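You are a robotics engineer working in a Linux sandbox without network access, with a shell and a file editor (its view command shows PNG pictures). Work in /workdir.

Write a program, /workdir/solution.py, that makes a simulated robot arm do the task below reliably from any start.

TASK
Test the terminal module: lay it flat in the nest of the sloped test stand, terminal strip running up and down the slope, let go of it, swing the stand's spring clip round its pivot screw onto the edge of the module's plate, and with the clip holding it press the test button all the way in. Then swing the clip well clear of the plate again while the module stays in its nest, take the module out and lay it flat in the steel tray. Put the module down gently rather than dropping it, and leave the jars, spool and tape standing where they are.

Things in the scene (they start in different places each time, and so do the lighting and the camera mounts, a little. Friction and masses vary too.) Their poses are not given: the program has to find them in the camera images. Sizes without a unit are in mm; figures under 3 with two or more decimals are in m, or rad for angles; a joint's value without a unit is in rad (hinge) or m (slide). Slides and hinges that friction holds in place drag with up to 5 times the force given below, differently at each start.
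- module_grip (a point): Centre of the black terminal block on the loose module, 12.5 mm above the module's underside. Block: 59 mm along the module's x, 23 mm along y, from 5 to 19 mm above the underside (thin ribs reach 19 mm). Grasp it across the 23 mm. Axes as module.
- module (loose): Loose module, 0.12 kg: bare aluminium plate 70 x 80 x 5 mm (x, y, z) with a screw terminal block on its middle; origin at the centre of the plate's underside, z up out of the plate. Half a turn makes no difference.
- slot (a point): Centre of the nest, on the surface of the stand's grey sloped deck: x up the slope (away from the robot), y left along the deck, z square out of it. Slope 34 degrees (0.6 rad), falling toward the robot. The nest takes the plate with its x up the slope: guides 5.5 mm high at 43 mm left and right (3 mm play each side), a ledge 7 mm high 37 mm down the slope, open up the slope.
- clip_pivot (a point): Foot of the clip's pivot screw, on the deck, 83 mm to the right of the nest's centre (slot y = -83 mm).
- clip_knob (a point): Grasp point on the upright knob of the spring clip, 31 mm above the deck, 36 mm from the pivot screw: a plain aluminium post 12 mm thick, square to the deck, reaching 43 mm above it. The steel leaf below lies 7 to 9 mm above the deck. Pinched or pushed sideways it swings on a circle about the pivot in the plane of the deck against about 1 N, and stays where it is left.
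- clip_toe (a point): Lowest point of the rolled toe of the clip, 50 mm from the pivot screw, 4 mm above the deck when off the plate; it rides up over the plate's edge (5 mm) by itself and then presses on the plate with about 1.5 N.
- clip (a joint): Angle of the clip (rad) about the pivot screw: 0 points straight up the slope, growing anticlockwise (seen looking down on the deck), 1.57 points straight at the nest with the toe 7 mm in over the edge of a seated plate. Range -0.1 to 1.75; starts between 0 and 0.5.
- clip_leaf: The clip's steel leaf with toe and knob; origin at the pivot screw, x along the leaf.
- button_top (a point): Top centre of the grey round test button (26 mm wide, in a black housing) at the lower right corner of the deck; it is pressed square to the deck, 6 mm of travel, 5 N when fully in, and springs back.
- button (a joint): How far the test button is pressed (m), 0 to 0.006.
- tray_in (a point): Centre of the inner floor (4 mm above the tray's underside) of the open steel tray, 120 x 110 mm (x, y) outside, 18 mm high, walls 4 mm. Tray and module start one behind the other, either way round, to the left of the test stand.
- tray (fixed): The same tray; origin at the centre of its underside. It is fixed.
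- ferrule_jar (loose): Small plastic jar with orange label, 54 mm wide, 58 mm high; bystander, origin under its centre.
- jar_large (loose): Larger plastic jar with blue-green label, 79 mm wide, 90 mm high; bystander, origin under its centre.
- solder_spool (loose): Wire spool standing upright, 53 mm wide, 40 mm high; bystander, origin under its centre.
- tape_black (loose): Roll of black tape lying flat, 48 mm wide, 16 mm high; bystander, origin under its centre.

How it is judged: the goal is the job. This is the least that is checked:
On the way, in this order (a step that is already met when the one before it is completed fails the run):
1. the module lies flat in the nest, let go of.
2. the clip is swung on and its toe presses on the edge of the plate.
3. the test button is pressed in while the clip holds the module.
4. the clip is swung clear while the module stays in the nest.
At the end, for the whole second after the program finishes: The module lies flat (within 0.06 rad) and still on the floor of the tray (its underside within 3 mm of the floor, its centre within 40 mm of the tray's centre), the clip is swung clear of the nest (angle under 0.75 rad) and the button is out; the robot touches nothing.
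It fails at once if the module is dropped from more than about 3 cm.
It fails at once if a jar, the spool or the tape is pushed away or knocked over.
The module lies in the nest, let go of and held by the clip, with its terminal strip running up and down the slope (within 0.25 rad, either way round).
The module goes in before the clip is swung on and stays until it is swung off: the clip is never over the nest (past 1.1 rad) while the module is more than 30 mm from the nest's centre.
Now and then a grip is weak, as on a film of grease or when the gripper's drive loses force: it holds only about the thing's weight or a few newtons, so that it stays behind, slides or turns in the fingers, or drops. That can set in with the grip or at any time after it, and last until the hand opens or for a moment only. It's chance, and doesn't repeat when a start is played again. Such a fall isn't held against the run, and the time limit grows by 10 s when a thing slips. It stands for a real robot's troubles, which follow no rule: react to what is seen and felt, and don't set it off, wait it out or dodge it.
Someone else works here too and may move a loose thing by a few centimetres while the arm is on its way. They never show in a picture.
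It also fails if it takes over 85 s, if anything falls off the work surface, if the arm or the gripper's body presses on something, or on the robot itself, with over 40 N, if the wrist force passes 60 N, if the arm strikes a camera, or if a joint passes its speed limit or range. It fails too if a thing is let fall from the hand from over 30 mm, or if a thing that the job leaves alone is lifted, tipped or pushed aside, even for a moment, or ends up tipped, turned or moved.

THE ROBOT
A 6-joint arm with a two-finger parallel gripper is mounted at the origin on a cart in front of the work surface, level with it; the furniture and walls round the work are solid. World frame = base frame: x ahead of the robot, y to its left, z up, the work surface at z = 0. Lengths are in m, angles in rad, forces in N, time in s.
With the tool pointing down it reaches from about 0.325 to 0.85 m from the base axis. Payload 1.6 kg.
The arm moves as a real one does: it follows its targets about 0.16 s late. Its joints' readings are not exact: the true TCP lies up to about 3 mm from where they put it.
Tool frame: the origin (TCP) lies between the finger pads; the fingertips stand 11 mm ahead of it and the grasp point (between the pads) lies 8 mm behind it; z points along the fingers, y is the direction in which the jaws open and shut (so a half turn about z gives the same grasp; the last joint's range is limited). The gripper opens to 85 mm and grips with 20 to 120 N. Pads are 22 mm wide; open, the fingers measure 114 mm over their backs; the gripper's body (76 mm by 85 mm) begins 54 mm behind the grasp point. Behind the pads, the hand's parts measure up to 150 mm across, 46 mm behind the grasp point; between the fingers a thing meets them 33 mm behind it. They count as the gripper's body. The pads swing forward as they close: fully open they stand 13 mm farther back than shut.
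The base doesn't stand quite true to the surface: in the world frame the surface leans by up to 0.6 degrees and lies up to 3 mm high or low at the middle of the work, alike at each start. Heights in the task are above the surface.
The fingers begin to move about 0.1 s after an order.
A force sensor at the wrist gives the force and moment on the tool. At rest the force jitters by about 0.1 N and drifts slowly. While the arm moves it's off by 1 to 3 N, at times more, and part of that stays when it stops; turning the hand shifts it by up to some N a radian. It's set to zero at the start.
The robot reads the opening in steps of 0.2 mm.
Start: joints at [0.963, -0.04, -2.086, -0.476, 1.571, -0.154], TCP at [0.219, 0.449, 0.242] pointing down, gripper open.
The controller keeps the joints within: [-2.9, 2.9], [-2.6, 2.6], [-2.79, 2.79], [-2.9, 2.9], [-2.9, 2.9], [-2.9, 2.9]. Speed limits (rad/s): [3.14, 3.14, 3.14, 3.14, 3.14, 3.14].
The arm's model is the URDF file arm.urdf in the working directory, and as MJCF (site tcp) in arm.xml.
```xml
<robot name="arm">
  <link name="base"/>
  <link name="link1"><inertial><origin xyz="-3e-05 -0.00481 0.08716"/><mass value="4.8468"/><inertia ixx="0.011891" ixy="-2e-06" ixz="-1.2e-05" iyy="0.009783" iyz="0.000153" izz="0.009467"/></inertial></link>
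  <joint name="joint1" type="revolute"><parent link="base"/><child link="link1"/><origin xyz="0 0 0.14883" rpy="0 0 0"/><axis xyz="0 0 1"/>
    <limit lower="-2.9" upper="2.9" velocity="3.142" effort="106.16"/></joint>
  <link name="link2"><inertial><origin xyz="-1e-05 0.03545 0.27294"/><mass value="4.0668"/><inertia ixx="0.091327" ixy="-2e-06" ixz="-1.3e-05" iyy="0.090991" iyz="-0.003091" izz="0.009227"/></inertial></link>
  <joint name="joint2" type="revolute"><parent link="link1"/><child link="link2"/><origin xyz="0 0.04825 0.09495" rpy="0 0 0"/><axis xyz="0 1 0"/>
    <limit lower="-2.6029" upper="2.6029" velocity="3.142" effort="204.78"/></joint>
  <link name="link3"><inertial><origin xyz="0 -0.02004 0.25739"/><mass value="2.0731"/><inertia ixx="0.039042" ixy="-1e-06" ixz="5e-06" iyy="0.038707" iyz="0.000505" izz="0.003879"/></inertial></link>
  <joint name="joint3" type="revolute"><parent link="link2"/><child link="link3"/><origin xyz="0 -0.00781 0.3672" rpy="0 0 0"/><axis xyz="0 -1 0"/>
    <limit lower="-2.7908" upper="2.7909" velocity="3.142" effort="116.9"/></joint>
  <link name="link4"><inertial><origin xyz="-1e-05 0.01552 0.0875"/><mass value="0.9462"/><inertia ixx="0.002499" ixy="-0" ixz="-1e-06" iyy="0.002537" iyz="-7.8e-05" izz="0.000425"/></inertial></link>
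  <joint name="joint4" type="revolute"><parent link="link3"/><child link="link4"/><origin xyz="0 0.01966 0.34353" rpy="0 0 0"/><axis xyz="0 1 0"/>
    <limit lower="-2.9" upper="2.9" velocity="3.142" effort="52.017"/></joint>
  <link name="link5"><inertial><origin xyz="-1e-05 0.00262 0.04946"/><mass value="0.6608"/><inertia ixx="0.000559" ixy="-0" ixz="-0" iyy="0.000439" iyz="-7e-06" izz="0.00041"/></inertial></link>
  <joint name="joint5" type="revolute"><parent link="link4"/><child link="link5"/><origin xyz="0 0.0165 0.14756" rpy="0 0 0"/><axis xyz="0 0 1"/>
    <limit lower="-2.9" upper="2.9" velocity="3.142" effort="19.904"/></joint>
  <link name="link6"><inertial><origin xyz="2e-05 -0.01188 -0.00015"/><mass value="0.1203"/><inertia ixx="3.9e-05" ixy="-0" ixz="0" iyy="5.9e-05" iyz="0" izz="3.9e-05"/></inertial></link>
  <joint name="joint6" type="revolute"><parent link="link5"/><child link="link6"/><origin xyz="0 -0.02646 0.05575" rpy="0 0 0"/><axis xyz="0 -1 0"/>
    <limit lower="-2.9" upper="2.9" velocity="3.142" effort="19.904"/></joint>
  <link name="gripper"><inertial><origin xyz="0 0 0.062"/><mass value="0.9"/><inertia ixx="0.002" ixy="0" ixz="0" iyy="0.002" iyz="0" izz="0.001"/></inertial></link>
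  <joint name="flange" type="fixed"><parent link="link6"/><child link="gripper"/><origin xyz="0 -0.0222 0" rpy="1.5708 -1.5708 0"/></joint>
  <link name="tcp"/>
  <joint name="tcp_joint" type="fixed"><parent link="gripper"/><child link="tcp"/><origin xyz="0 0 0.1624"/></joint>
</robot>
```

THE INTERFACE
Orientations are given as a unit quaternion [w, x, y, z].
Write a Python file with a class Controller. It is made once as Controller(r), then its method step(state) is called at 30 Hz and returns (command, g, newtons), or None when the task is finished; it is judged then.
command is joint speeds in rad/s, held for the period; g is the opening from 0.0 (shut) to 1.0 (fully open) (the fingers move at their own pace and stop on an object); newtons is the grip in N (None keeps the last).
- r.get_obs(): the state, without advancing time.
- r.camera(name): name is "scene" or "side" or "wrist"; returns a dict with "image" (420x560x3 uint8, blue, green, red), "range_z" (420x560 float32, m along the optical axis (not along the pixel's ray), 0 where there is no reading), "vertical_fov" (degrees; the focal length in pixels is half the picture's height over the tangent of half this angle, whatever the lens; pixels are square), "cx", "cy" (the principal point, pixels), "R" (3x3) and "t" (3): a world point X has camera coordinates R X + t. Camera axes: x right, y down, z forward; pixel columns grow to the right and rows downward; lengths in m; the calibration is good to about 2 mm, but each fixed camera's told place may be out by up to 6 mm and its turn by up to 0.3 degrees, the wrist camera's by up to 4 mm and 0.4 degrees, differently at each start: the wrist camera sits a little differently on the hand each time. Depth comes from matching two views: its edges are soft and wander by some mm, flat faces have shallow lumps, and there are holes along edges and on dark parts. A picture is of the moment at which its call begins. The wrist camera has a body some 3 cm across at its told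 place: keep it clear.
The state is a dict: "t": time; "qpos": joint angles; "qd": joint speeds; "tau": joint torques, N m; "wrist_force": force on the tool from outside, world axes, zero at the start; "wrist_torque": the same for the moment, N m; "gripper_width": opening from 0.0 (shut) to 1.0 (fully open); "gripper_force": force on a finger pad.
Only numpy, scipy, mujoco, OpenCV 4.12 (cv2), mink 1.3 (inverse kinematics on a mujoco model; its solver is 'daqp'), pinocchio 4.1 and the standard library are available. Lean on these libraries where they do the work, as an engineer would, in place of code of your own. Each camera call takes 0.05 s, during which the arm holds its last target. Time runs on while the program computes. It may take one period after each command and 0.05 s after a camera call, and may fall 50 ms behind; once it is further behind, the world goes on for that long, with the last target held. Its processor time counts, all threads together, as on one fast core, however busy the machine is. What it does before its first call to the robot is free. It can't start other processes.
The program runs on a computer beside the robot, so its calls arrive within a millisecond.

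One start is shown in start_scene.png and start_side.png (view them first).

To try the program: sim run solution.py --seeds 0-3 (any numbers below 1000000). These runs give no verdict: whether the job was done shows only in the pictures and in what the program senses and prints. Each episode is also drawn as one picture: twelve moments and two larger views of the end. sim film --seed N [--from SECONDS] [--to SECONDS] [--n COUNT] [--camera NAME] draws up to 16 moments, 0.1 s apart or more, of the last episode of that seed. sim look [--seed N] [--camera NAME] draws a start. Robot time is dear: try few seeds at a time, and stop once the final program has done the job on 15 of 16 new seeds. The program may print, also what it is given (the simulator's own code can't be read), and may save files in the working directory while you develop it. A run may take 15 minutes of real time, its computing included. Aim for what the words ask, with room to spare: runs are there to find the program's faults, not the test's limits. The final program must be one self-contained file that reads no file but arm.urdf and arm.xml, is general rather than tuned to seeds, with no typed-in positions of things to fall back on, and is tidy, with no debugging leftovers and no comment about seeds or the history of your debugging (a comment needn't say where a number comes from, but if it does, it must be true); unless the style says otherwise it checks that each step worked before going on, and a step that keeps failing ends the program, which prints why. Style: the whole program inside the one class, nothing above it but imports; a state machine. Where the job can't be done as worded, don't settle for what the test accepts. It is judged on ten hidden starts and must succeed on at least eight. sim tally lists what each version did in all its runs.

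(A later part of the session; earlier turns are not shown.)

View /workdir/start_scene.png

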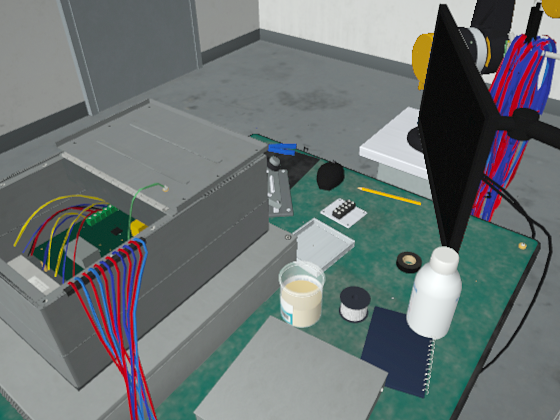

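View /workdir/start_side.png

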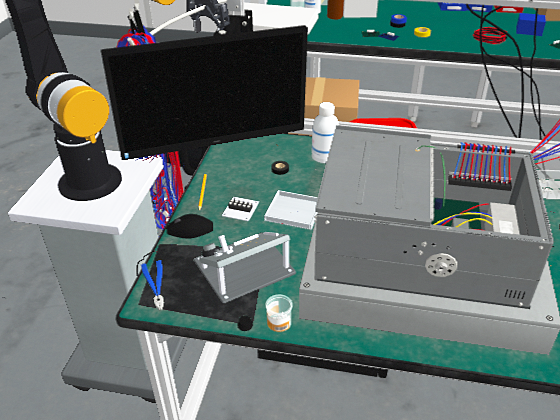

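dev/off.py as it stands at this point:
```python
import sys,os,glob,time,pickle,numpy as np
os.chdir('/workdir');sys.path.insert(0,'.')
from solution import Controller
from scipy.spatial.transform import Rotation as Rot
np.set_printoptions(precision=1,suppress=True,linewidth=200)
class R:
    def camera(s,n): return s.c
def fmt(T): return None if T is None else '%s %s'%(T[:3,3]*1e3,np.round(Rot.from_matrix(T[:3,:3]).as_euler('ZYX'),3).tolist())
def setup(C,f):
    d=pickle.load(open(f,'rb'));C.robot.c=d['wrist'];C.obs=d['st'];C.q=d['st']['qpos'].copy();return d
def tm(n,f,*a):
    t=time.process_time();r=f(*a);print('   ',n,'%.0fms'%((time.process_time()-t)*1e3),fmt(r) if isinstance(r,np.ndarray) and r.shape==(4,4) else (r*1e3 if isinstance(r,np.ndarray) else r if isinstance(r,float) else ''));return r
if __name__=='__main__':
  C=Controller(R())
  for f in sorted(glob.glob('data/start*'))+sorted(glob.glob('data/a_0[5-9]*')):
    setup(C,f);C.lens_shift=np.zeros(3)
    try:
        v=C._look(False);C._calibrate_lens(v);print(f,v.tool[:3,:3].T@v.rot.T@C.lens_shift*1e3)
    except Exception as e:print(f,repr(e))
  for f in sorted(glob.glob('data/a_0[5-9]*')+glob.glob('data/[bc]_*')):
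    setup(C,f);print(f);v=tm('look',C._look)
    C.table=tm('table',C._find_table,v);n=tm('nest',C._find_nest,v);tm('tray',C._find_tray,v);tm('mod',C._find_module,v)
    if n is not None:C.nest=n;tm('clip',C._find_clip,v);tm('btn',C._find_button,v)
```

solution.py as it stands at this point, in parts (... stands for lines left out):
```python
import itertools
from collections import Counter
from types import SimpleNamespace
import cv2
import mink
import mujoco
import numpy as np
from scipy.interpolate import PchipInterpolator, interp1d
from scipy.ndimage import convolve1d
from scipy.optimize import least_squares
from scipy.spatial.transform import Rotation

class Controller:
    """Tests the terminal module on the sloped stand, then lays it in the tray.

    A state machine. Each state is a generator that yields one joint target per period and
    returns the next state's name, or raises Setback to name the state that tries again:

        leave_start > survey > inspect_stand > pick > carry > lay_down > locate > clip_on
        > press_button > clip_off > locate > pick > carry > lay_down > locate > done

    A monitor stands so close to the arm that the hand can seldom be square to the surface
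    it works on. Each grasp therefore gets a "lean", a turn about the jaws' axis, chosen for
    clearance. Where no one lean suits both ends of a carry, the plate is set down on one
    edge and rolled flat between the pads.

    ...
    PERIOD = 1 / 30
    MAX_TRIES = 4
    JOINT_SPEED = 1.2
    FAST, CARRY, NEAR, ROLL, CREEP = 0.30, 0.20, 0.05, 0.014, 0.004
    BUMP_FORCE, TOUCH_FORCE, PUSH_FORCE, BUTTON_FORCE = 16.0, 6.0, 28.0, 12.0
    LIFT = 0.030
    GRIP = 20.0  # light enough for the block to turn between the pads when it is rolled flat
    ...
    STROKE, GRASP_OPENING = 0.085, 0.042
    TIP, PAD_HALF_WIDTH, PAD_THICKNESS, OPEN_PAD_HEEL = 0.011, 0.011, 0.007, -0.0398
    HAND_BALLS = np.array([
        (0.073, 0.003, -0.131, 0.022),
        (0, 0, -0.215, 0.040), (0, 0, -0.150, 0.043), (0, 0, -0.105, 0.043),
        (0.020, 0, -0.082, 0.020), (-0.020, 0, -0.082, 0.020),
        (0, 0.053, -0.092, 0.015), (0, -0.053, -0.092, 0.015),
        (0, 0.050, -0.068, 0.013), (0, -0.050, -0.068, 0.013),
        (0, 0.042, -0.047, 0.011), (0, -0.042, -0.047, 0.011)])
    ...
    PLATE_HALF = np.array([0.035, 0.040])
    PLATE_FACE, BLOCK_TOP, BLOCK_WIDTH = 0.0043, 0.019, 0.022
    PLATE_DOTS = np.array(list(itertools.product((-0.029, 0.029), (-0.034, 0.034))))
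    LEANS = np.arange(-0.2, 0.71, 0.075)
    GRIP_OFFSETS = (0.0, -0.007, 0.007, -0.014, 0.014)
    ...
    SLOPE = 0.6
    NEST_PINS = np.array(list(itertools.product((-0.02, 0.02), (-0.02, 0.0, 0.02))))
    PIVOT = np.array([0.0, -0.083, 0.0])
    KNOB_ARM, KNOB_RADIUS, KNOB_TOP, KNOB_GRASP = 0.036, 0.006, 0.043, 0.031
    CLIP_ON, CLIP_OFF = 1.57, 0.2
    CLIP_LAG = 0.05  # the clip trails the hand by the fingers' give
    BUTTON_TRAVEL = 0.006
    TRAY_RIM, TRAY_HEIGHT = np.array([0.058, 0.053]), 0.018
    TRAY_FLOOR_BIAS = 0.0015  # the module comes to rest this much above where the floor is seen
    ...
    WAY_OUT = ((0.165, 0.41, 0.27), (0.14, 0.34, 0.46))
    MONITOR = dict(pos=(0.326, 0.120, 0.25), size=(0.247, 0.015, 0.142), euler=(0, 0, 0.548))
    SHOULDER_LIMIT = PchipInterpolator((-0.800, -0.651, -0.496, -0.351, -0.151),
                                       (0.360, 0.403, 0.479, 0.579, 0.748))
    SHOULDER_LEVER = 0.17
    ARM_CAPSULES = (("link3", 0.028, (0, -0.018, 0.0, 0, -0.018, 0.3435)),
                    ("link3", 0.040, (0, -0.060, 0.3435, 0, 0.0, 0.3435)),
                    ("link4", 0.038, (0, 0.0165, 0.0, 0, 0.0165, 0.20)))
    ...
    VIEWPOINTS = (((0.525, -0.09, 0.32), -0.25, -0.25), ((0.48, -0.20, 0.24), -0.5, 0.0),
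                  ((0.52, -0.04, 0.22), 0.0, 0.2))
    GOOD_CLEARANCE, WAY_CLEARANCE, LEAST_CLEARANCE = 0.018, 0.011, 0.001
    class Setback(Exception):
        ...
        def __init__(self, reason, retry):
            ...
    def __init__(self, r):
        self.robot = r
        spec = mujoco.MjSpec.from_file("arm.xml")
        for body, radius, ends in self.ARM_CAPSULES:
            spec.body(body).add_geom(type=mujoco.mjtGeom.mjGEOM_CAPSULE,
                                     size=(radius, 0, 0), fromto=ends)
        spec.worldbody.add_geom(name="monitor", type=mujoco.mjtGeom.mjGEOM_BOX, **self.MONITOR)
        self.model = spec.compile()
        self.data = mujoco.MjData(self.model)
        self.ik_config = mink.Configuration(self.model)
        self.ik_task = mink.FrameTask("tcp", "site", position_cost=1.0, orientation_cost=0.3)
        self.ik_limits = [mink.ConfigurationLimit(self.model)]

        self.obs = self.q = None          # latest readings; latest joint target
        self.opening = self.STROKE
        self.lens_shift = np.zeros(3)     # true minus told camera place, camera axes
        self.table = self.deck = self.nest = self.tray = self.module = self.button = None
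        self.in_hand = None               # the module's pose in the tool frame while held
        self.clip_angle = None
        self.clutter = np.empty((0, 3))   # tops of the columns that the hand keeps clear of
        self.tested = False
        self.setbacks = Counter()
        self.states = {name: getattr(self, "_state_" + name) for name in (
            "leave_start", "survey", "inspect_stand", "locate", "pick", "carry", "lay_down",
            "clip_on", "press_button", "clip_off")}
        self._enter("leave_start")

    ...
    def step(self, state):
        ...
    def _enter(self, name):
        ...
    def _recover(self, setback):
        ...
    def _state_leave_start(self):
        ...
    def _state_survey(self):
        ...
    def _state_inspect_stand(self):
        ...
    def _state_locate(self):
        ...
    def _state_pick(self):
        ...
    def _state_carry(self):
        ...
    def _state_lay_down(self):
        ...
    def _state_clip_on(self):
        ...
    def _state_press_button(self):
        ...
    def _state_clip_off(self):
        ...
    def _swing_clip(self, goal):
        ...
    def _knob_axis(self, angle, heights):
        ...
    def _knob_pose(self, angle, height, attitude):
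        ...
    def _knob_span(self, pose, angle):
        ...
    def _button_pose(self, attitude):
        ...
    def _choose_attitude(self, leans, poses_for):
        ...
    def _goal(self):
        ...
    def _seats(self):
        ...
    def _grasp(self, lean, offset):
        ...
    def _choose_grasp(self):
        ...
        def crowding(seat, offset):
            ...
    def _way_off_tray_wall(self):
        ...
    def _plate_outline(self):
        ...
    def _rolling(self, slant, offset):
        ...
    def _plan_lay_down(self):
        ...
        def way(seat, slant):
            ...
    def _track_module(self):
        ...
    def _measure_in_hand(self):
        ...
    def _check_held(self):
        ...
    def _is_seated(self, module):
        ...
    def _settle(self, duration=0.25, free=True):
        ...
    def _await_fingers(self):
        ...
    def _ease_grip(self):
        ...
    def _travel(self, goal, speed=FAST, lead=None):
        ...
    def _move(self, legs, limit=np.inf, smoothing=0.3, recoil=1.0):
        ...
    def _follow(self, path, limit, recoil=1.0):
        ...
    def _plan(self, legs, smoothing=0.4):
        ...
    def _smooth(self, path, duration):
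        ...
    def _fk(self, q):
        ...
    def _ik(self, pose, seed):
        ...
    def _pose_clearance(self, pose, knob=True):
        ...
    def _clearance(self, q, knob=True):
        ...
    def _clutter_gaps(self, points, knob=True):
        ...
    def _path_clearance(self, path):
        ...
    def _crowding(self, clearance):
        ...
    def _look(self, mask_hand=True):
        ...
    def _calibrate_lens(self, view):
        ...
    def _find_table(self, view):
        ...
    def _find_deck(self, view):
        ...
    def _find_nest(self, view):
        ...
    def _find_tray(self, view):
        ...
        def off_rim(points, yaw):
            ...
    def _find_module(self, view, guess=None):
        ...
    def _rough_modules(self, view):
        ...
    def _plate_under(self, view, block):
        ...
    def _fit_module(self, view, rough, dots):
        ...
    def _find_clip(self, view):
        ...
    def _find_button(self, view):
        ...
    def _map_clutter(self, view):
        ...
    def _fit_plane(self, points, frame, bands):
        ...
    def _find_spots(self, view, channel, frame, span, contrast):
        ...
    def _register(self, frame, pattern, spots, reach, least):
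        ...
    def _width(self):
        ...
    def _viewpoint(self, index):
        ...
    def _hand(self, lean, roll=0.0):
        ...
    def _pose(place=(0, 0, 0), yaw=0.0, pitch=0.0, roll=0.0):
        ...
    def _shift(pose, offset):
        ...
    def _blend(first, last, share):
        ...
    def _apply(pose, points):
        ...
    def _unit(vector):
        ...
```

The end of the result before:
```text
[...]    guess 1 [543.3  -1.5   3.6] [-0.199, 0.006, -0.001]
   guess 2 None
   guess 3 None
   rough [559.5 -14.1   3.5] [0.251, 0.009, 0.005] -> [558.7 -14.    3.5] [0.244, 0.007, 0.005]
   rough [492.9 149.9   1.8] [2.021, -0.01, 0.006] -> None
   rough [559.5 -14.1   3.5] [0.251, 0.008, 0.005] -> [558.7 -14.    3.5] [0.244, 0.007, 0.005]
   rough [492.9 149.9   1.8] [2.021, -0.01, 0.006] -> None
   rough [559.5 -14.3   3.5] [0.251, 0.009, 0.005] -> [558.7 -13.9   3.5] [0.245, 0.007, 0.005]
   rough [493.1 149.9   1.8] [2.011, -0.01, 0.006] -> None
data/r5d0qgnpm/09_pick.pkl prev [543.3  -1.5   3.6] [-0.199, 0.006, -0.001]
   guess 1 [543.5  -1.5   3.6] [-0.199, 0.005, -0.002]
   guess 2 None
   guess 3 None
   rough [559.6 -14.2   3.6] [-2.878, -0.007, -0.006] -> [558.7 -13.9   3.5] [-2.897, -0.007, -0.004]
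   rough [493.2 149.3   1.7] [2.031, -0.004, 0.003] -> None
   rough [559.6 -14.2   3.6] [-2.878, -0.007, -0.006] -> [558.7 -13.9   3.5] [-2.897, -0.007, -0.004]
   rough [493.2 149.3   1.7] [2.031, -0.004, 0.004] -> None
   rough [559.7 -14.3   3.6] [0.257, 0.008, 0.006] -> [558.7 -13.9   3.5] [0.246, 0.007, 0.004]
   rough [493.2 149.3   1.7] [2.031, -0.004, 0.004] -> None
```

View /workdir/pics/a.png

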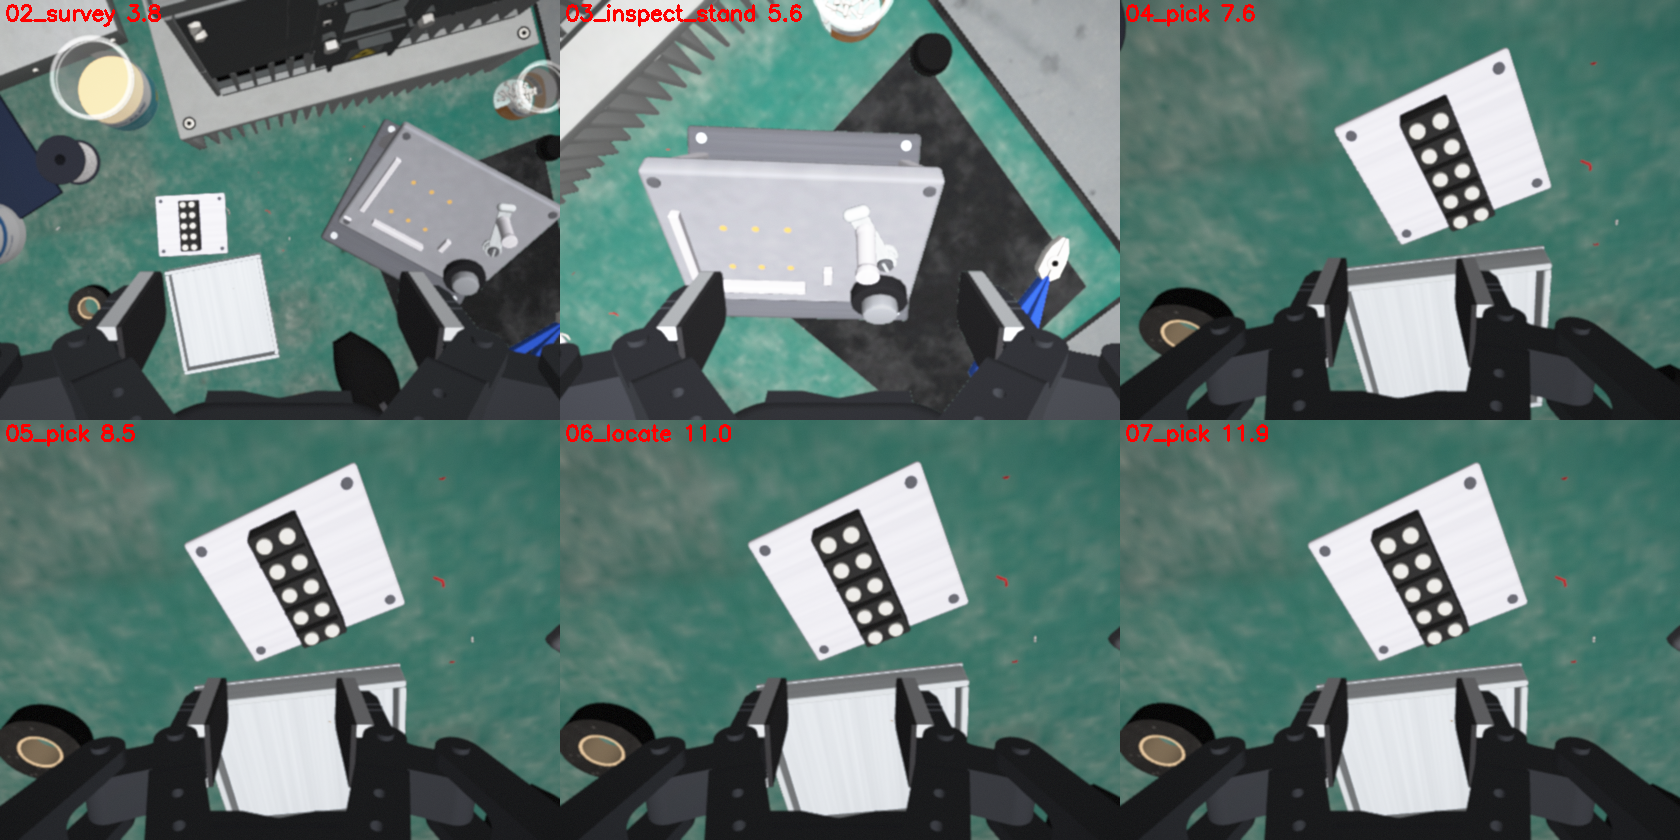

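```bash
cd /workdir && cat > dev/t28.py <<'E'
from off import *
from multiprocessing import Pool
def one(f):
    C=Controller(R());d=setup(C,f);C.lens_shift=d['lens'];st=d['state']
    if st in('press_button','survey','inspect_stand'):return None
    v=C._look();C.table=d['table']
    g=v.tool@d['in_hand'] if d['in_hand'] is not None else d['module']
    m2=C._fit_module(v,g,2);m=m2 if m2 is not None else C._fit_module(v,g,1)
    if m is None:return f,st,0,None,None,None,None
    t=time.process_time();b=C._find_module(v);t=time.process_time()-t
    x,y,z=C._apply(np.linalg.inv(m),v.points[v.valid]).T;z=z-C.PLATE_FACE
    bl=(abs(x)<.026)&(abs(y)<.008);pl=(abs(x)<.031)&(abs(y)>.016)&(abs(y)<.036)&(z<.02)
    return f,st,2 if m2 is not None else 1,round((z[bl]>.006).mean(),2),round((abs(z[pl])<.0025).mean(),2),None if b is None else round(np.linalg.norm(b[:3,3]-m[:3,3])*1e3,1),round(t,2)
if __name__=='__main__':
    fs=sorted(glob.glob('data/r*/*.pkl'))
    with Pool(4) as p:rs=[r for r in p.map(one,fs) if r]
    for r in rs:
        if r[2]<2 or r[3]<.95 or r[4]<.93:print(r)
    print(len(rs),np.percentile([r[6] for r in rs if r[6]],[50,90,100]))
E
cd dev && OMP_NUM_THREADS=1 python t28.py | sed 's/np.float64//g'
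```

```bash
cd /workdir && for d in rduw9l0fo rbtn3becp; do echo $d; grep -n carry data/$d/log.txt | cut -c1-150 | head -60; done; grep -n -A14 -E "rduw9l0fo|rbtn3becp" dev/all.log | cut -c1-260; grep -i -E "upset|moved" dev/all.log | cut -c1-260
```

```text
('data/r17808404/11_clip_off.pkl', 'clip_off', 2, (0.91), (0.84), (0.0), 0.05)
('data/r17808404/12_locate.pkl', 'locate', 2, (0.92), (0.85), (0.0), 0.06)
('data/r17808404/15_carry.pkl', 'carry', 2, (0.78), (0.7), None, 0.16)
('data/r18200578/06_carry.pkl', 'carry', 2, (0.69), (0.55), None, 0.49)
('data/r18200578/07_lay_down.pkl', 'lay_down', 2, (0.88), (0.72), None, 0.45)
('data/r18200578/11_clip_off.pkl', 'clip_off', 2, (0.82), (0.77), (0.1), 0.09)
('data/r18200578/12_locate.pkl', 'locate', 2, (0.82), (0.76), (0.0), 0.1)
('data/r18200578/14_pick.pkl', 'pick', 2, (1.0), (0.86), None, 0.66)
('data/r18200578/15_carry.pkl', 'carry', 2, (0.6), (0.55), None, 0.24)
('data/r18468694/06_carry.pkl', 'carry', 2, (0.55), (0.46), None, 0.53)
('data/r18468694/10_locate.pkl', 'locate', 0, None, None, None, None)
('data/r18468694/13_carry.pkl', 'carry', 2, (0.77), (0.73), (0.1), 0.16)
('data/r18468694/14_lay_down.pkl', 'lay_down', 2, (0.93), (0.8), None, 0.4)
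('data/r18468694/19_clip_off.pkl', 'clip_off', 2, (0.79), (0.75), (0.0), 0.05)
('data/r18468694/20_locate.pkl', 'locate', 2, (0.8), (0.76), (0.0), 0.05)
('data/r18468694/22_pick.pkl', 'pick', 2, (0.89), (0.79), None, 0.46)
('data/r18468694/23_carry.pkl', 'carry', 2, (0.48), (0.49), None, 0.21)
('data/r18468694/24_lay_down.pkl', 'lay_down', 1, (1.0), (1.0), None, 0.2)
('data/r18468694/25_lay_down.pkl', 'lay_down', 1, (1.0), (1.0), None, 0.2)
('data/r18468694/26_lay_down.pkl', 'lay_down', 1, (1.0), (1.0), None, 0.25)
('data/r18468695/04_pick.pkl', 'pick', 0, None, None, None, None)
('data/r18468695/05_locate.pkl', 'locate', 0, None, None, None, None)
('data/r18468695/06_locate.pkl', 'locate', 0, None, None, None, None)
('data/r18468695/09_carry.pkl', 'carry', 2, (0.43), (0.4), None, 0.41)
('data/r18468695/10_lay_down.pkl', 'lay_down', 2, (0.58), (0.54), (0.0), 0.13)
('data/r18468695/15_clip_off.pkl', 'clip_off', 2, (0.8), (0.76), (0.1), 0.06)
('data/r18468695/16_locate.pkl', 'locate', 2, (0.81), (0.76), (0.0), 0.07)
('data/r18468695/18_pick.pkl', 'pick', 2, (0.81), (0.7), None, 0.26)
('data/r18468695/19_carry.pkl', 'carry', 2, (0.43), (0.42), None, 0.21)
('data/r34xweqf0/05_pick.pkl', 'pick', 1, (1.0), (1.0), None, 0.3)
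('data/r34xweqf0/06_lay_down.pkl', 'lay_down', 2, (0.4), (0.36), None, 0.43)
('data/r34xweqf0/07_lay_down.pkl', 'lay_down', 2, (0.48), (0.44), None, 0.43)
('data/r34xweqf0/12_clip_off.pkl', 'clip_off', 2, (0.78), (0.74), (0.0), 0.06)
('data/r34xweqf0/13_locate.pkl', 'locate', 2, (0.77), (0.74), (0.0), 0.08)
('data/r34xweqf0/15_pick.pkl', 'pick', 2, (0.76), (0.67), None, 0.39)
('data/r34xweqf0/16_lay_down.pkl', 'lay_down', 2, (0.47), (0.49), None, 0.3)
('data/r34xweqf0/17_lay_down.pkl', 'lay_down', 1, (1.0), (1.0), None, 0.25)
('data/r5d0qgnpm/04_pick.pkl', 'pick', 1, (0.37), (0.77), (19.3), 0.06)
('data/r5d0qgnpm/05_pick.pkl', 'pick', 1, (0.37), (0.75), (19.4), 0.09)
('data/r5d0qgnpm/06_locate.pkl', 'locate', 1, (0.36), (0.77), (19.4), 0.1)
('data/r5d0qgnpm/07_pick.pkl', 'pick', 1, (0.36), (0.75), (19.5), 0.08)
('data/r5d0qgnpm/08_locate.pkl', 'locate', 1, (0.35), (0.73), (19.8), 0.09)
('data/r5d0qgnpm/09_pick.pkl', 'pick', 1, (0.36), (0.73), (19.6), 0.08)
('data/r5d0qgnpm/10_locate.pkl', 'locate', 1, (0.36), (0.74), (19.8), 0.15)
('data/r5d0qgnpm/11_pick.pkl', 'pick', 1, (0.35), (0.72), (19.8), 0.09)
('data/r65kojvsc/06_lay_down.pkl', 'lay_down', 2, (0.94), (0.88), (0.1), 0.09)
('data/r65kojvsc/07_lay_down.pkl', 'lay_down', 2, (0.8), (0.7), None, 0.68)
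('data/r65kojvsc/12_clip_off.pkl', 'clip_off', 2, (0.82), (0.76), (0.0), 0.11)
('data/r65kojvsc/13_locate.pkl', 'locate', 2, (0.8), (0.76), (0.0), 0.1)
('data/r65kojvsc/15_pick.pkl', 'pick', 2, (0.81), (0.7), None, 0.56)
('data/r65kojvsc/16_lay_down.pkl', 'lay_down', 2, (0.55), (0.54), None, 0.22)
('data/rbbq4r6sw/04_pick.pkl', 'pick', 0, None, None, None, None)
('data/rbbq4r6sw/06_pick.pkl', 'pick', 1, (1.0), (1.0), None, 0.27)
('data/rbbq4r6sw/07_locate.pkl', 'locate', 1, (1.0), (1.0), None, 0.28)
('data/rbbq4r6sw/10_pick.pkl', 'pick', 1, (1.0), (1.0), None, 0.24)
('data/rbbq4r6sw/11_locate.pkl', 'locate', 1, (1.0), (1.0), None, 0.24)
('data/rbbq4r6sw/14_pick.pkl', 'pick', 1, (1.0), (1.0), None, 0.23)
('data/rbbq4r6sw/15_locate.pkl', 'locate', 1, (1.0), (1.0), None, 0.29)
('data/rbbq4r6sw/18_pick.pkl', 'pick', 1, (1.0), (1.0), None, 0.28)
('data/rbtn3becp/04_pick.pkl', 'pick', 0, None, None, None, None)
('data/rduw9l0fo/04_pick.pkl', 'pick', 0, None, None, None, None)
('data/rg63squj7/06_lay_down.pkl', 'lay_down', 2, (0.41), (0.43), None, 0.81)
('data/rg63squj7/07_lay_down.pkl', 'lay_down', 2, (0.53), (0.49), None, 1.0)
('data/rg63squj7/12_clip_off.pkl', 'clip_off', 2, (0.79), (0.74), (0.0), 0.08)
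('data/rg63squj7/13_locate.pkl', 'locate', 2, (0.79), (0.74), (0.0), 0.07)
('data/rg63squj7/15_pick.pkl', 'pick', 2, (0.74), (0.65), None, 0.45)
('data/rg63squj7/16_lay_down.pkl', 'lay_down', 2, (0.34), (0.35), None, 0.17)
('data/ri5rxu1lr/06_lay_down.pkl', 'lay_down', 2, (0.9), (0.85), (0.0), 0.15)
('data/ri5rxu1lr/07_lay_down.pkl', 'lay_down', 2, (0.58), (0.53), None, 0.46)
('data/ri5rxu1lr/12_clip_off.pkl', 'clip_off', 2, (0.79), (0.74), (0.1), 0.08)
('data/ri5rxu1lr/13_locate.pkl', 'locate', 2, (0.78), (0.73), (0.1), 0.09)
('data/ri5rxu1lr/14_pick.pkl', 'pick', 2, (0.94), (0.86), None, 0.49)
('data/ri5rxu1lr/15_pick.pkl', 'pick', 2, (0.6), (0.55), None, 0.39)
('data/ri5rxu1lr/16_lay_down.pkl', 'lay_down', 2, (0.48), (0.48), None, 0.67)
('data/rqa2s7v5x/04_pick.pkl', 'pick', 0, None, None, None, None)
('data/rqa2s7v5x/06_pick.pkl', 'pick', 1, (1.0), (1.0), None, 0.27)
('data/rqa2s7v5x/07_lay_down.pkl', 'lay_down', 2, (0.95), (0.89), (0.0), 0.07)
('data/rqa2s7v5x/08_lay_down.pkl', 'lay_down', 2, (0.81), (0.69), None, 0.54)
('data/rqa2s7v5x/13_clip_off.pkl', 'clip_off', 2, (0.78), (0.74), (0.0), 0.1)
('data/rqa2s7v5x/14_locate.pkl', 'locate', 2, (0.78), (0.74), (0.0), 0.07)
('data/rqa2s7v5x/16_pick.pkl', 'pick', 2, (0.75), (0.68), None, 0.68)
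('data/rqa2s7v5x/17_locate.pkl', 'locate', 2, (0.94), (0.86), (0.0), 0.08)
('data/rqa2s7v5x/19_pick.pkl', 'pick', 2, (0.74), (0.67), None, 0.64)
('data/rqa2s7v5x/20_lay_down.pkl', 'lay_down', 2, (0.53), (0.54), None, 0.24)
('data/rug8yqc5s/06_lay_down.pkl', 'lay_down', 2, (0.95), (0.88), (0.1), 0.06)
('data/rug8yqc5s/07_lay_down.pkl', 'lay_down', 2, (0.76), (0.66), None, 0.52)
('data/rug8yqc5s/12_clip_off.pkl', 'clip_off', 2, (0.93), (0.85), (0.0), 0.07)
('data/rug8yqc5s/13_locate.pkl', 'locate', 2, (0.94), (0.85), (0.0), 0.07)
('data/rug8yqc5s/15_pick.pkl', 'pick', 2, (0.76), (0.67), None, 0.52)
('data/rug8yqc5s/16_locate.pkl', 'locate', 2, (0.91), (0.84), (0.0), 0.13)
('data/rug8yqc5s/18_pick.pkl', 'pick', 2, (0.77), (0.67), None, 0.58)
('data/rug8yqc5s/19_lay_down.pkl', 'lay_down', 2, (0.54), (0.53), None, 0.49)
('data/rwffjvody/06_lay_down.pkl', 'lay_down', 2, (0.53), (0.44), None, 0.64)
('data/rwffjvody/07_lay_down.pkl', 'lay_down', 2, (0.67), (0.57), None, 0.77)
('data/rwffjvody/12_clip_off.pkl', 'clip_off', 2, (0.8), (0.76), (0.0), 0.07)
('data/rwffjvody/13_locate.pkl', 'locate', 2, (0.81), (0.76), (0.0), 0.07)
('data/rwffjvody/15_pick.pkl', 'pick', 2, (0.9), (0.79), None, 0.64)
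('data/rwffjvody/16_lay_down.pkl', 'lay_down', 2, (0.58), (0.57), None, 0.33)
('data/ryzl9nul3/06_lay_down.pkl', 'lay_down', 2, (0.41), (0.37), (0.0), 0.29)
('data/ryzl9nul3/07_lay_down.pkl', 'lay_down', 2, (0.5), (0.45), None, 0.73)
('data/ryzl9nul3/12_clip_off.pkl', 'clip_off', 2, (0.78), (0.74), (0.0), 0.08)
('data/ryzl9nul3/13_locate.pkl', 'locate', 2, (0.77), (0.73), (0.0), 0.09)
('data/ryzl9nul3/15_pick.pkl', 'pick', 2, (0.77), (0.67), None, 0.6)
('data/ryzl9nul3/16_lay_down.pkl', 'lay_down', 2, (0.4), (0.41), None, 0.27)
224 [0.1 0.5 1. ]
```

```text
rduw9l0fo
286:10.47 carry [523.   -6.7  26. ] [522.8  -6.2  25.9] F [-6.3  1.9 13.1] w 22.1 g 25.2 tau [ -1.7 -19.9   9.4]
287:10.50 carry [523.   -6.6  26. ] [522.9  -6.2  25.9] F [-5.9  0.4 12.9] w 22.1 g 25.2 tau [ -1.7 -19.8   9.4]
288:10.53 carry [523.   -6.7  26. ] [522.9  -6.2  25.9] F [-6.1  1.1 12.9] w 22.1 g 25.2 tau [ -1.7 -19.9   9.4]
289:10.57 carry [523.   -6.7  26. ] [523.1  -6.2  25.9] F [-6.1  0.7 12.8] w 22.1 g 25.2 tau [ -1.7 -19.8   9.4]
290:10.60 carry [523.   -6.7  26. ] [523.5  -6.2  25.9] F [-6.   1.  12.7] w 22.1 g 25.2 tau [ -1.7 -19.6   9.6]
291:10.63 carry [523.   -6.7  26. ] [524.   -6.2  25.9] F [-6.1  1.  12.9] w 22.1 g 25.2 tau [ -1.6 -19.1  10. ]
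292:10.67 carry [523.   -6.7  26. ] [524.8  -6.2  25.9] F [-6.1  1.  12.8] w 22.1 g 25.2 tau [ -1.5 -18.1  10.9]
293:10.70 carry [523.   -6.7  26. ] [525.6  -6.2  25.9] F [-5.9  0.9 12.7] w 22.1 g 25.2 tau [ -1.4 -16.3  12.5]
294:10.73 carry [523.   -6.7  26. ] [526.5  -6.2  25.9] F [-6.8  1.1 14.5] w 22.1 g 25.3 tau [ -1.1 -14.9  14.4]
295:10.77 carry [523.   -6.7  25.9] [527.4  -6.2  25.9] F [-12.9   1.1  20.6] w 22.1 g 25.8 tau [ -0.9 -13.4  15.8]
296:10.80 carry [523.1  -6.7  25.9] [528.3  -6.2  25.9] F [-19.2   1.2  27.8] w 22.1 g 26.4 tau [ -0.5 -11.3  16.8]
297:10.83 carry [523.1  -6.7  25.8] [525.7  -6.5  25.8] F [-27.    1.8  36.2] w 22.1 g 27.1 tau [-0.2 -8.9 18.1]
298:10.87 carry [523.2  -6.7  25.7] [523.1  -6.7  25.8] F [-30.6   0.3  39.1] w 22.1 g 27.3 tau [ 0.2 -6.8 19.4]
299:10.90 carry [523.3  -6.7  25.7] [523.1  -6.7  25.8] F [-37.4   1.7  47.1] w 22.1 g 28.0 tau [-0.4 -6.5 19.5]
300:10.93 carry [523.3  -6.7  25.7] [523.1  -6.7  25.8] F [-35.7   1.7  46.4] w 22.1 g 28.0 tau [ -1.6 -12.7  16.2]
301:10.97 carry [523.3  -6.7  25.7] [523.1  -6.7  25.9] F [-33.3   1.8  42.1] w 22.1 g 27.6 tau [ -1.8 -15.4  13.2]
302:11.00 carry [523.2  -6.7  25.8] [523.2  -6.7  25.8] F [-24.8   1.9  35.3] w 22.1 g 27.1 tau [ -1.8 -17.1  11.5]
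303:11.03 carry [523.2  -6.7  25.8] [523.2  -6.7  25.8] F [-20.7   2.   30.8] w 22.1 g 26.7 tau [ -1.7 -18.6  10.7]
304:11.07 carry [523.1  -6.7  25.8] [523.2  -6.7  25.8] F [-18.4   1.5  28.4] w 22.1 g 26.5 tau [ -1.7 -19.3  10.3]
305:11.10 carry [523.1  -6.7  25.8] [523.2  -6.7  25.8] F [-17.3   1.7  27.6] w 22.1 g 26.5 tau [ -1.8 -19.6  10.1]
306:11.13 carry [523.1  -6.7  25.8] [523.2  -6.7  25.8] F [-17.3   1.7  27.7] w 22.1 g 26.5 tau [ -1.7 -19.5  10.4]
307:11.17 carry [523.1  -6.7  25.8] [523.2  -6.7  25.8] F [-17.4   1.7  27.8] w 22.1 g 26.5 tau [ -1.6 -19.4  10.6]
308:11.20 carry [523.1  -6.7  25.8] [523.2  -6.7  25.8] F [-17.5   1.7  28. ] w 22.1 g 26.5 tau [ -1.6 -19.5  10.6]
309:11.23 carry [523.1  -6.7  25.8] [523.2  -6.7  25.9] F [-17.4   1.8  27.8] w 22.1 g 26.5 tau [ -1.6 -19.7  10.5]
310:11.27 carry [523.1  -6.7  25.8] [523.2  -6.7  25.9] F [-17.6   1.6  27.9] w 22.1 g 26.5 tau [ -1.7 -19.8  10.2]
311:11.30 carry [523.1  -6.7  25.8] [523.1  -6.7  25.9] F [-16.9   1.5  27. ] w 22.1 g 26.4 tau [ -1.8 -20.   10. ]
312:11.33 carry [523.1  -6.7  25.8] [523.1  -6.7  25.8] F [-15.5   1.4  26. ] w 22.1 g 26.4 tau [ -1.9 -20.1   9.6]
313:11.37 carry [523.1  -6.7  25.8] [523.1  -6.7  25.8] F [-14.1   1.3  25.3] w 22.1 g 26.3 tau [ -1.8 -20.2   9.2]
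314:11.40 carry [523.1  -6.7  25.8] [523.1  -6.7  25.8] F [-13.9   1.7  25. ] w 22.1 g 26.3 tau [ -1.9 -20.3   9.2]
315:11.43 carry [523.1  -6.7  25.8] [523.1  -6.7  25.8] F [-14.    1.8  25.1] w 22.1 g 26.3 tau [ -2.  -20.2   9.2]
316:11.47 carry [523.1  -6.7  25.8] [523.1  -6.7  25.8] F [-14.2   1.7  25.3] w 22.1 g 26.3 tau [ -2.  -20.2   9.2]
317:11.50 carry [523.1  -6.7  25.8] [523.1  -6.7  25.8] F [-14.3   1.8  25.6] w 22.1 g 26.3 tau [ -2.  -20.1   9.2]
318:11.53 carry [523.1  -6.7  25.8] [523.2  -6.7  25.8] F [-14.3   1.9  25.8] w 22.1 g 26.3 tau [ -2.  -20.1   9.2]
319:11.57 carry [523.1  -6.7  25.8] [523.2  -6.7  25.8] F [-14.2   2.   25.7] w 22.1 g 26.3 tau [ -2.  -20.1   9.2]
320:11.60 carry [523.1  -6.7  25.8] [523.4  -6.7  25.8] F [-14.1   1.8  25.8] w 22.1 g 26.4 tau [ -2.  -20.    9.2]
321:11.63 carry [523.1  -6.7  25.8] [523.8  -6.7  25.8] F [-14.4   1.9  25.7] w 22.1 g 26.4 tau [ -2.  -19.9   9.2]
322:11.67 carry [523.1  -6.7  25.8] [524.3  -6.7  25.8] F [-14.4   1.9  25.8] w 22.1 g 26.4 tau [ -1.9 -19.4   9.7]
323:11.70 carry [523.1  -6.7  25.8] [525.   -6.7  25.8] F [-14.4   2.   25.9] w 22.1 g 26.4 tau [ -1.8 -18.3  10.6]
324:11.73 carry [523.1  -6.7  25.8] [525.9  -6.7  25.8] F [-14.5   1.8  25.7] w 22.1 g 26.4 tau [ -1.6 -16.6  12.1]
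325:11.77 carry [523.1  -6.7  25.8] [526.7  -6.7  25.8] F [-14.5   1.9  25.7] w 22.1 g 26.4 tau [ -1.4 -14.   14.4]
326:11.80 carry [523.1  -6.7  25.8] [527.6  -6.7  25.8] F [-17.1   2.1  25.4] w 22.1 g 26.2 tau [ -1.1 -11.7  16.3]
327:11.83 carry [523.2  -6.7  25.8] [528.5  -6.7  25.8] F [-22.1   2.7  31.5] w 22.1 g 26.7 tau [ -0.8 -10.2  17.3]
328:11.87 carry [523.2  -6.7  25.7] [529.4  -6.7  25.7] F [-29.2   3.6  39.6] w 22.1 g 27.4 tau [-0.5 -7.9 18.6]
329:11.90 carry [523.3  -6.7  25.7] [526.4  -6.7  25.7] F [-37.5   4.6  48.9] w 22.1 g 28.1 tau [-0.1 -5.4 20.1]
330:11.93 carry [523.6  -6.8  25.5] [523.3  -6.7  25.7] F [-29.7   1.5  34.5] w 22.1 g 26.8 tau [ 0.2 -6.9 20.9]
331:11.97 carry [523.9  -6.9  25.3] [523.3  -6.7  25.7] F [-35.5   2.9  43.6] w 22.1 g 28.3 tau [ -0.  -10.2  19.7]
332:12.00 carry [523.9  -6.9  25.3] [523.3  -6.7  25.7] F [-34.2   1.8  42.1] w 22.1 g 28.0 tau [ -0.7 -14.4  16.4]
333:12.03 carry [523.9  -6.9  25.4] [523.3  -6.7  25.8] F [-30.6   1.3  37.1] w 22.1 g 27.6 tau [ -1.2 -17.5  13.2]
334:12.07 carry [523.8  -6.9  25.4] [523.6  -6.8  25.6] F [-20.5   1.   28.6] w 22.1 g 27.0 tau [ -1.5 -19.6  11.1]
335:12.10 carry [523.8  -6.9  25.5] [523.8  -6.9  25.4] F [-15.2   1.1  23.1] w 22.1 g 26.6 tau [ -1.6 -21.4  10.2]
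336:12.13 carry [523.8  -6.9  25.5] [523.8  -6.9  25.4] F [-12.9   1.   21.3] w 22.1 g 26.4 tau [ -1.7 -22.    9.7]
337:12.17 carry [523.8  -6.9  25.5] [523.8  -6.9  25.4] F [-12.5   1.1  21.5] w 22.1 g 26.4 tau [ -1.7 -21.2   9.7]
338:12.20 carry [523.8  -6.9  25.5] [523.8  -6.9  25.4] F [-12.5   1.1  21.6] w 22.1 g 26.5 tau [ -1.8 -20.3  10.2]
339:12.23 carry [523.8  -6.9  25.5] [523.7  -6.9  25.5] F [-12.7   1.2  21.6] w 22.1 g 26.5 tau [ -1.8 -19.9  10.5]
340:12.27 carry [523.8  -6.9  25.5] [523.6  -6.8  25.5] F [-12.8   1.1  21.8] w 22.1 g 26.5 tau [ -1.8 -19.8  10.6]
341:12.30 carry [523.8  -6.9  25.5] [523.5  -6.8  25.6] F [-12.8   1.2  21.8] w 22.1 g 26.5 tau [ -1.8 -20.   10.4]
342:12.33 carry [523.8  -6.9  25.5] [523.4  -6.8  25.6] F [-12.9   1.2  21.8] w 22.1 g 26.5 tau [ -1.8 -20.6  10. ]
343:12.37 carry [523.8  -6.9  25.5] [523.3  -6.7  25.7] F [-12.9   1.2  21.8] w 22.1 g 26.5 tau [ -1.7 -21.3   9.4]
344:12.40 carry [523.7  -6.9  25.5] [523.3  -6.7  25.7] F [-12.1   1.2  22. ] w 22.1 g 26.5 tau [ -1.7 -21.7   9.1]
345:12.43 carry [523.7  -6.9  25.5] [523.3  -6.7  25.7] F [-10.2   0.9  19.8] w 22.1 g 26.4 tau [ -1.6 -22.1   8.6]
rbtn3becp
286:10.44 carry [523.   -6.7  26. ] [522.8  -6.3  25.9] F [-6.   1.6 12.1] w 22.1 g 25.2 tau [ -1.7 -19.9   9.4]
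287:10.47 carry [523.   -6.6  26. ] [522.8  -6.3  25.9] F [-5.6  0.6 11.9] w 22.1 g 25.1 tau [ -1.7 -19.9   9.4]
288:10.51 carry [523.   -6.7  26. ] [522.8  -6.3  26. ] F [ 0.4 -0.2  2.9] w 22.1 g 24.3 tau [ -1.7 -19.9   9.4]
289:10.54 carry [523.   -6.7  26. ] [522.9  -6.3  26.2] F [0.9 1.  1.4] w 22.1 g 24.4 tau [ -1.7 -20.    9.4]
290:10.57 carry [523.   -6.7  26. ] [522.9  -6.3  26.7] F [1.  0.8 0.8] w 22.1 g 24.3 tau [ -1.5 -20.3   9.4]
291:10.61 carry [523.   -6.7  26. ] [523.   -6.3  27.4] F [1.1 0.9 1. ] w 22.1 g 24.3 tau [ -1.3 -21.    9.5]
292:10.64 carry [523.   -6.7  25.9] [523.1  -6.3  28.4] F [ 1.6  0.8 -0.3] w 22.3 g 19.7 tau [ -1.1 -22.6   9.7]
293:10.68 carry [523.   -6.7  25.9] [523.2  -6.3  29.9] F [ 1.6  0.8 -0.5] w 22.3 g 17.4 tau [ -0.9 -25.7  10.2]
294:10.71 carry [523.   -6.7  25.9] [523.4  -6.3  31.6] F [ 2.6  0.7 -0.3] w 22.3 g 16.2 tau [ -0.7 -30.7  11. ]
295:10.74 carry [522.7  -6.6  26. ] [523.6  -6.3  33.7] F [ 2.9  1.3 -0.1] w 22.3 g 15.9 tau [ -0.5 -31.6  12.1]
296:10.78 carry [522.2  -6.5  26.2] [522.9  -6.4  29.9] F [ 2.8  1.3 -1.6] w 22.3 g 15.6 tau [ -0.3 -32.5  13.7]
297:10.81 carry [521.7  -6.3  26.8] [522.2  -6.5  26.2] F [ 2.5  1.  -1.3] w 22.3 g 15.1 tau [ -0.1 -32.5  15.5]
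298:10.84 carry [521.6  -6.2  27.7] [522.2  -6.5  26.2] F [ 1.1  1.2 -1.3] w 22.3 g 14.3 tau [ -0.2 -29.4  15.1]
299:10.88 carry [521.8  -6.2  28.2] [522.2  -6.5  26.2] F [ 0.4 -1.4  0.2] w 22.3 g 13.8 tau [ -0.7 -27.5  14.1]
300:10.91 carry [521.8  -6.3  28.2] [522.2  -6.5  26.4] F [1.  1.5 0.4] w 22.3 g 13.9 tau [ -1.  -20.1  13.6]
301:10.94 carry [521.9  -6.3  28.1] [522.2  -6.5  26.7] F [0.6 1.4 0.7] w 22.3 g 14.0 tau [ -1.1 -19.4  13.1]
302:10.97 carry [522.2  -6.4  28. ] [522.3  -6.5  27.4] F [0.7 1.2 1.2] w 22.3 g 14.1 tau [ -1.1 -19.7  12.8]
303:11.01 carry [522.3  -6.4  27.9] [522.3  -6.5  28.3] F [0.6 1.2 1.2] w 22.3 g 14.2 tau [ -1.1 -19.8  12.7]
304:11.04 carry [522.4  -6.5  27.8] [522.3  -6.5  29.5] F [0.5 1.6 1.2] w 22.3 g 14.3 tau [ -1.  -20.1  12.7]
305:11.07 carry [522.5  -6.5  27.8] [522.3  -6.5  31. ] F [0.4 1.1 0.7] w 22.3 g 14.3 tau [ -1.  -22.3  12.9]
306:11.11 carry [522.5  -6.5  27.8] [522.3  -6.5  32.5] F [0.6 1.1 0.8] w 22.3 g 14.3 tau [ -1.  -27.7  13.4]
307:11.14 carry [522.4  -6.5  27.8] [522.3  -6.5  34.1] F [ 2.7  1.  -0.5] w 22.3 g 14.2 tau [ -1.  -32.1  14.1]
308:11.18 carry [522.1  -6.4  28. ] [522.3  -6.5  35.7] F [ 2.1  1.5 -1. ] w 22.3 g 14.0 tau [ -1.  -32.5  14.9]
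309:11.21 carry [521.7  -6.2  28.6] [522.3  -6.5  37.3] F [ 1.2  1.6 -1.6] w 22.3 g 13.5 tau [ -0.9 -32.7  15.5]
310:11.24 carry [521.5  -6.2  29.6] [522.3  -6.5  38.8] F [ 0.6  1.3 -1.9] w 22.3 g 13.0 tau [ -0.9 -32.4  15.7]
311:11.28 carry [521.4  -6.1  30.9] [522.3  -6.5  40.4] F [-0.1  0.1 -1.7] w 22.1 g 15.0 tau [ -1.  -32.   15.7]
312:11.31 carry [521.5  -6.1  32.4] [522.3  -6.5  42. ] F [ 0.7  0.4 -2. ] w 21.9 g 15.6 tau [ -1.1 -31.8  15.6]
313:11.34 carry [521.7  -6.1  34. ] [522.3  -6.5  43.6] F [ 0.8  0.5 -1.9] w 21.3 g 15.7 tau [ -1.1 -31.4  15.5]
314:11.38 carry [521.8  -6.2  35.7] [522.3  -6.5  45.2] F [-0.1  0.1 -0.3] w 19.0 g 11.3 tau [ -1.2 -31.2  15.5]
397:14.38 carry [522.7  -6.6  26. ] [522.6  -6.3  25.9] F [-4.8  1.  11.2] w 22.1 g 25.0 tau [ -0.4 -19.9   9.3]
398:14.41 carry [522.7  -6.6  26. ] [522.6  -6.3  25.9] F [-4.8  0.9 11.2] w 22.1 g 25.0 tau [ -0.4 -19.9   9.3]
399:14.44 carry [522.7  -6.6  26. ] [522.7  -6.3  26. ] F [-4.9  1.1 11. ] w 22.1 g 24.9 tau [ -0.4 -19.8   9.3]
400:14.47 carry [522.7  -6.6  26. ] [522.7  -6.3  26.2] F [-4.8  1.  11. ] w 22.1 g 24.9 tau [ -0.4 -19.9   9.3]
401:14.51 carry [522.7  -6.6  26. ] [522.7  -6.3  26.7] F [-4.8  1.2 11.1] w 22.1 g 24.9 tau [ -0.4 -20.2   9.4]
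402:14.54 carry [522.7  -6.6  26. ] [522.8  -6.3  27.4] F [-4.8  1.  11. ] w 22.1 g 24.9 tau [ -0.4 -20.9   9.5]
403:14.57 carry [522.7  -6.6  26. ] [522.9  -6.3  28.4] F [-4.8  0.9 11.1] w 22.1 g 24.9 tau [ -0.4 -22.5   9.7]
404:14.61 carry [522.7  -6.6  26. ] [523.   -6.3  29.8] F [-4.9  1.  11.1] w 22.1 g 24.9 tau [ -0.4 -25.4  10.1]
405:14.64 carry [522.7  -6.6  26. ] [523.2  -6.3  31.6] F [-2.7  0.8  7.4] w 22.1 g 24.6 tau [ -0.4 -27.7  10.8]
406:14.68 carry [522.6  -6.6  26.1] [522.9  -6.5  28.8] F [ 6.1  0.9 -4. ] w 22.1 g 23.7 tau [ -0.3 -31.9  11.8]
407:14.71 carry [522.5  -6.6  26.2] [522.6  -6.6  26.1] F [ 18.5  -0.8 -20. ] w 22.1 g 22.3 tau [ -0.2 -37.8  12.3]
408:14.74 carry [522.5  -6.6  26.3] [522.6  -6.6  26.1] F [ 22.1   0.4 -27.1] w 22.1 g 21.7 tau [ -0.3 -40.1  11.9]
409:14.78 carry [522.4  -6.6  26.3] [522.6  -6.6  26.1] F [ 22.2  -1.1 -26.7] w 22.1 g 21.7 tau [ -0.4 -32.   11.4]
410:14.81 carry [522.5  -6.6  26.3] [522.6  -6.6  26.3] F [ 20.9   0.1 -24.6] w 22.1 g 21.9 tau [ -0.5 -27.1  10.4]
411:14.84 carry [522.5  -6.6  26.2] [522.6  -6.6  26.6] F [ 14.6   0.7 -16.4] w 22.1 g 22.6 tau [ -0.7 -25.1   9.8]
412:14.88 carry [522.5  -6.6  26.2] [522.6  -6.6  27.2] F [ 10.1   0.7 -11. ] w 22.1 g 23.1 tau [ -0.7 -23.5   9.5]
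413:14.91 carry [522.5  -6.6  26.1] [522.6  -6.6  28.2] F [ 8.3  1.  -9.1] w 22.1 g 23.2 tau [ -0.7 -23.1   9.3]
414:14.94 carry [522.5  -6.6  26.1] [522.7  -6.6  29.4] F [ 8.1  0.9 -9.9] w 22.1 g 23.1 tau [ -0.7 -24.9   9.3]
415:14.97 carry [522.6  -6.6  26.1] [522.7  -6.6  30.8] F [  8.9   0.8 -10.2] w 22.1 g 23.1 tau [ -0.7 -28.8   9.6]
416:15.01 carry [522.5  -6.6  26.1] [522.7  -6.6  32.4] F [  9.2   0.9 -10.4] w 22.1 g 23.1 tau [ -0.7 -34.6  10. ]
417:15.04 carry [522.5  -6.6  26.2] [522.7  -6.6  34. ] F [ 14.6   0.4 -18.5] w 22.1 g 22.4 tau [ -0.7 -38.2  10.6]
418:15.07 carry [522.4  -6.6  26.4] [522.7  -6.6  35.6] F [ 25.9  -0.5 -33.7] w 22.1 g 21.2 tau [ -0.7 -43.9  11.4]
419:15.11 carry [522.   -6.4  26.6] [522.7  -6.6  37.1] F [ 26.4  -0.2 -34.3] w 22.1 g 20.9 tau [ -0.5 -44.5  12.3]
420:15.14 carry [521.4  -6.3  27.1] [522.7  -6.6  38.7] F [ 23.5   2.  -33.9] w 22.1 g 20.8 tau [ -0.5 -45.4  13.2]
421:15.18 carry [520.7  -6.   27.7] [522.7  -6.6  40.3] F [ 20.8   0.9 -35.3] w 22.1 g 20.9 tau [ -0.5 -46.7  14.3]
422:15.21 carry [520.   -5.8  28.4] [522.7  -6.6  41.9] F [ 18.8   0.4 -36.7] w 21.9 g 20.9 tau [ -0.5 -47.8  15.3]
423:15.24 carry [519.2  -5.5  29.2] [522.7  -6.6  43.4] F [ 17.6   0.1 -38.6] w 21.9 g 21.1 tau [ -0.5 -48.9  16.5]
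424:15.28 carry [518.5  -5.3  30.1] [522.7  -6.6  45. ] F [ 14.2   1.1 -38.1] w 21.9 g 21.2 tau [ -0.5 -49.7  17.6]
425:15.31 carry [517.8  -5.1  31. ] [522.7  -6.6  46.6] F [ 11.7   0.1 -38.8] w 21.7 g 21.1 tau [ -0.5 -50.6  18.9]
426:15.34 carry [517.1  -4.9  32. ] [522.7  -6.6  48.2] F [ 11.2   1.6 -41.4] w 21.5 g 20.9 tau [ -0.5 -51.4  20.2]
427:15.38 carry [516.5  -4.6  33. ] [522.7  -6.6  49.8] F [ 11.1  -0.9 -41.8] w 21.3 g 21.7 tau [ -0.5 -51.6  21.5]
68:    /workdir/data/rbtn3becp
69-    3.4 leave_start [clr 1000 Fmax 5] 
70-    3.8 survey [clr 1000 Fmax 2] lens [ 2.8  2.7 -1.5] tray [432.7 -10.7   8.3] [-0.005, 0.01, 0.003] mod [557.9   6.6   2.6] [-0.276, 0.008, 0.005]
71-    5.7 inspect_stand [clr 36 Fmax 4] nest [ 489.2 -221.7   67.6] [-0.685, -0.589, 0.002] clip 0.03 btn [-42.1 -83.9  21.5]
72-    10.4 pick [clr 14 Fmax 17] tool in module [-5.6  0.  21. ] [0.0, 0.25, 3.142] w 22.1
73-    11.4 s, carry: the module has slipped from the fingers; going on with locate
74-    11.4 carry [clr 18 Fmax 14] tool in module [-5.6  0.  21. ] [0.0, 0.25, 3.142] w 13.6
75-    11.7 locate [clr 19 Fmax 2] in goal [-122.5  189.7    5.8] [0.484, 0.551, 0.242]
76-    14.4 pick [clr 18 Fmax 16] tool in module [-5.6  0.  21. ] [0.0, 0.25, 3.142] w 22.1
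77-    15.5 s, carry: the module has slipped from the fingers; going on with locate
78-    15.5 carry [clr 18 Fmax 43] tool in module [-5.6  0.  21. ] [0.0, 0.25, 3.142] w 15.4
79-    15.7 locate [clr 20 Fmax 4] in goal [-122.5  189.7    5.9] [0.488, 0.549, 0.243]
80-    18.4 pick [clr 18 Fmax 13] tool in module [-5.6  0.  21. ] [0.0, 0.25, 3.142] w 22.1
81-    19.6 s, carry: the module has slipped from the fingers; going on with locate
82-    19.6 carry [clr 18 Fmax 45] tool in module [-5.6  0.  21. ] [0.0, 0.25, 3.142] w 15.2
--
170:    /workdir/data/rduw9l0fo
171-    3.4 leave_start [clr 1000 Fmax 5] 
172-    3.8 survey [clr 1000 Fmax 2] lens [ 2.8  2.7 -1.5] tray [432.7 -10.7   8.3] [-0.005, 0.01, 0.003] mod [557.9   6.6   2.6] [-0.276, 0.008, 0.005]
173-    5.6 inspect_stand [clr 36 Fmax 4] nest [ 489.2 -221.7   67.6] [-0.684, -0.59, 0.002] clip 0.04 btn [-42.2 -84.1  21.7]
174-    10.5 pick [clr 14 Fmax 18] tool in module [-5.6  0.  21. ] [0.0, 0.25, 3.142] w 22.1
175-    11.5 s, carry: the hand met something on its way; going on with carry
176-    11.5 carry [clr 17 Fmax 60] tool in module [-5.6  0.  21. ] [0.0, 0.25, 3.142] w 22.1
177-    12.5 s, carry: the hand met something on its way; going on with carry
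178-    12.5 carry [clr 16 Fmax 62] tool in module [-5.6  0.  21. ] [0.0, 0.25, 3.142] w 22.1
179-    13.6 s, carry: the hand met something on its way; going on with carry
180-    13.6 carry [clr 15 Fmax 53] tool in module [-5.6  0.  21. ] [0.0, 0.25, 3.142] w 22.1
181-    14.7 s, carry: the hand met something on its way; giving up
182-    14.7 carry [clr 15 Fmax 56] tool in module [-5.6  0.  21. ] [0.0, 0.25, 3.142] w 22.1
183-seed 23 drawn, picture: /workdir/pics/film_36_23.png
184-seed 24 drawn, picture: /workdir/pics/film_36_24.png
  peaks (forces smoothed over 0.04 s; joint_speed as a share of its limit): {'wrist_N': 1.55, 'joint_speed': 0.37}; upsets: ['module was moved 27 mm at 6.2 s']
  peaks (forces smoothed over 0.04 s; joint_speed as a share of its limit): {'wrist_N': 43.27, 'joint_speed': 0.37}; upsets: ['module was moved 35 mm at 6.5 s']
  peaks (forces smoothed over 0.04 s; joint_speed as a share of its limit): {'wrist_N': 17.98, 'joint_speed': 0.37}; upsets: ['module was moved 27 mm at 6.2 s']
  peaks (forces smoothed over 0.04 s; joint_speed as a share of its limit): {'wrist_N': 57.85, 'joint_speed': 0.37}; upsets: ['module was moved 35 mm at 6.5 s']
  peaks (forces smoothed over 0.04 s; joint_speed as a share of its limit): {'wrist_N': 26.66, 'joint_speed': 0.37}; upsets: ['module was moved 32 mm at 6.4 s']
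```

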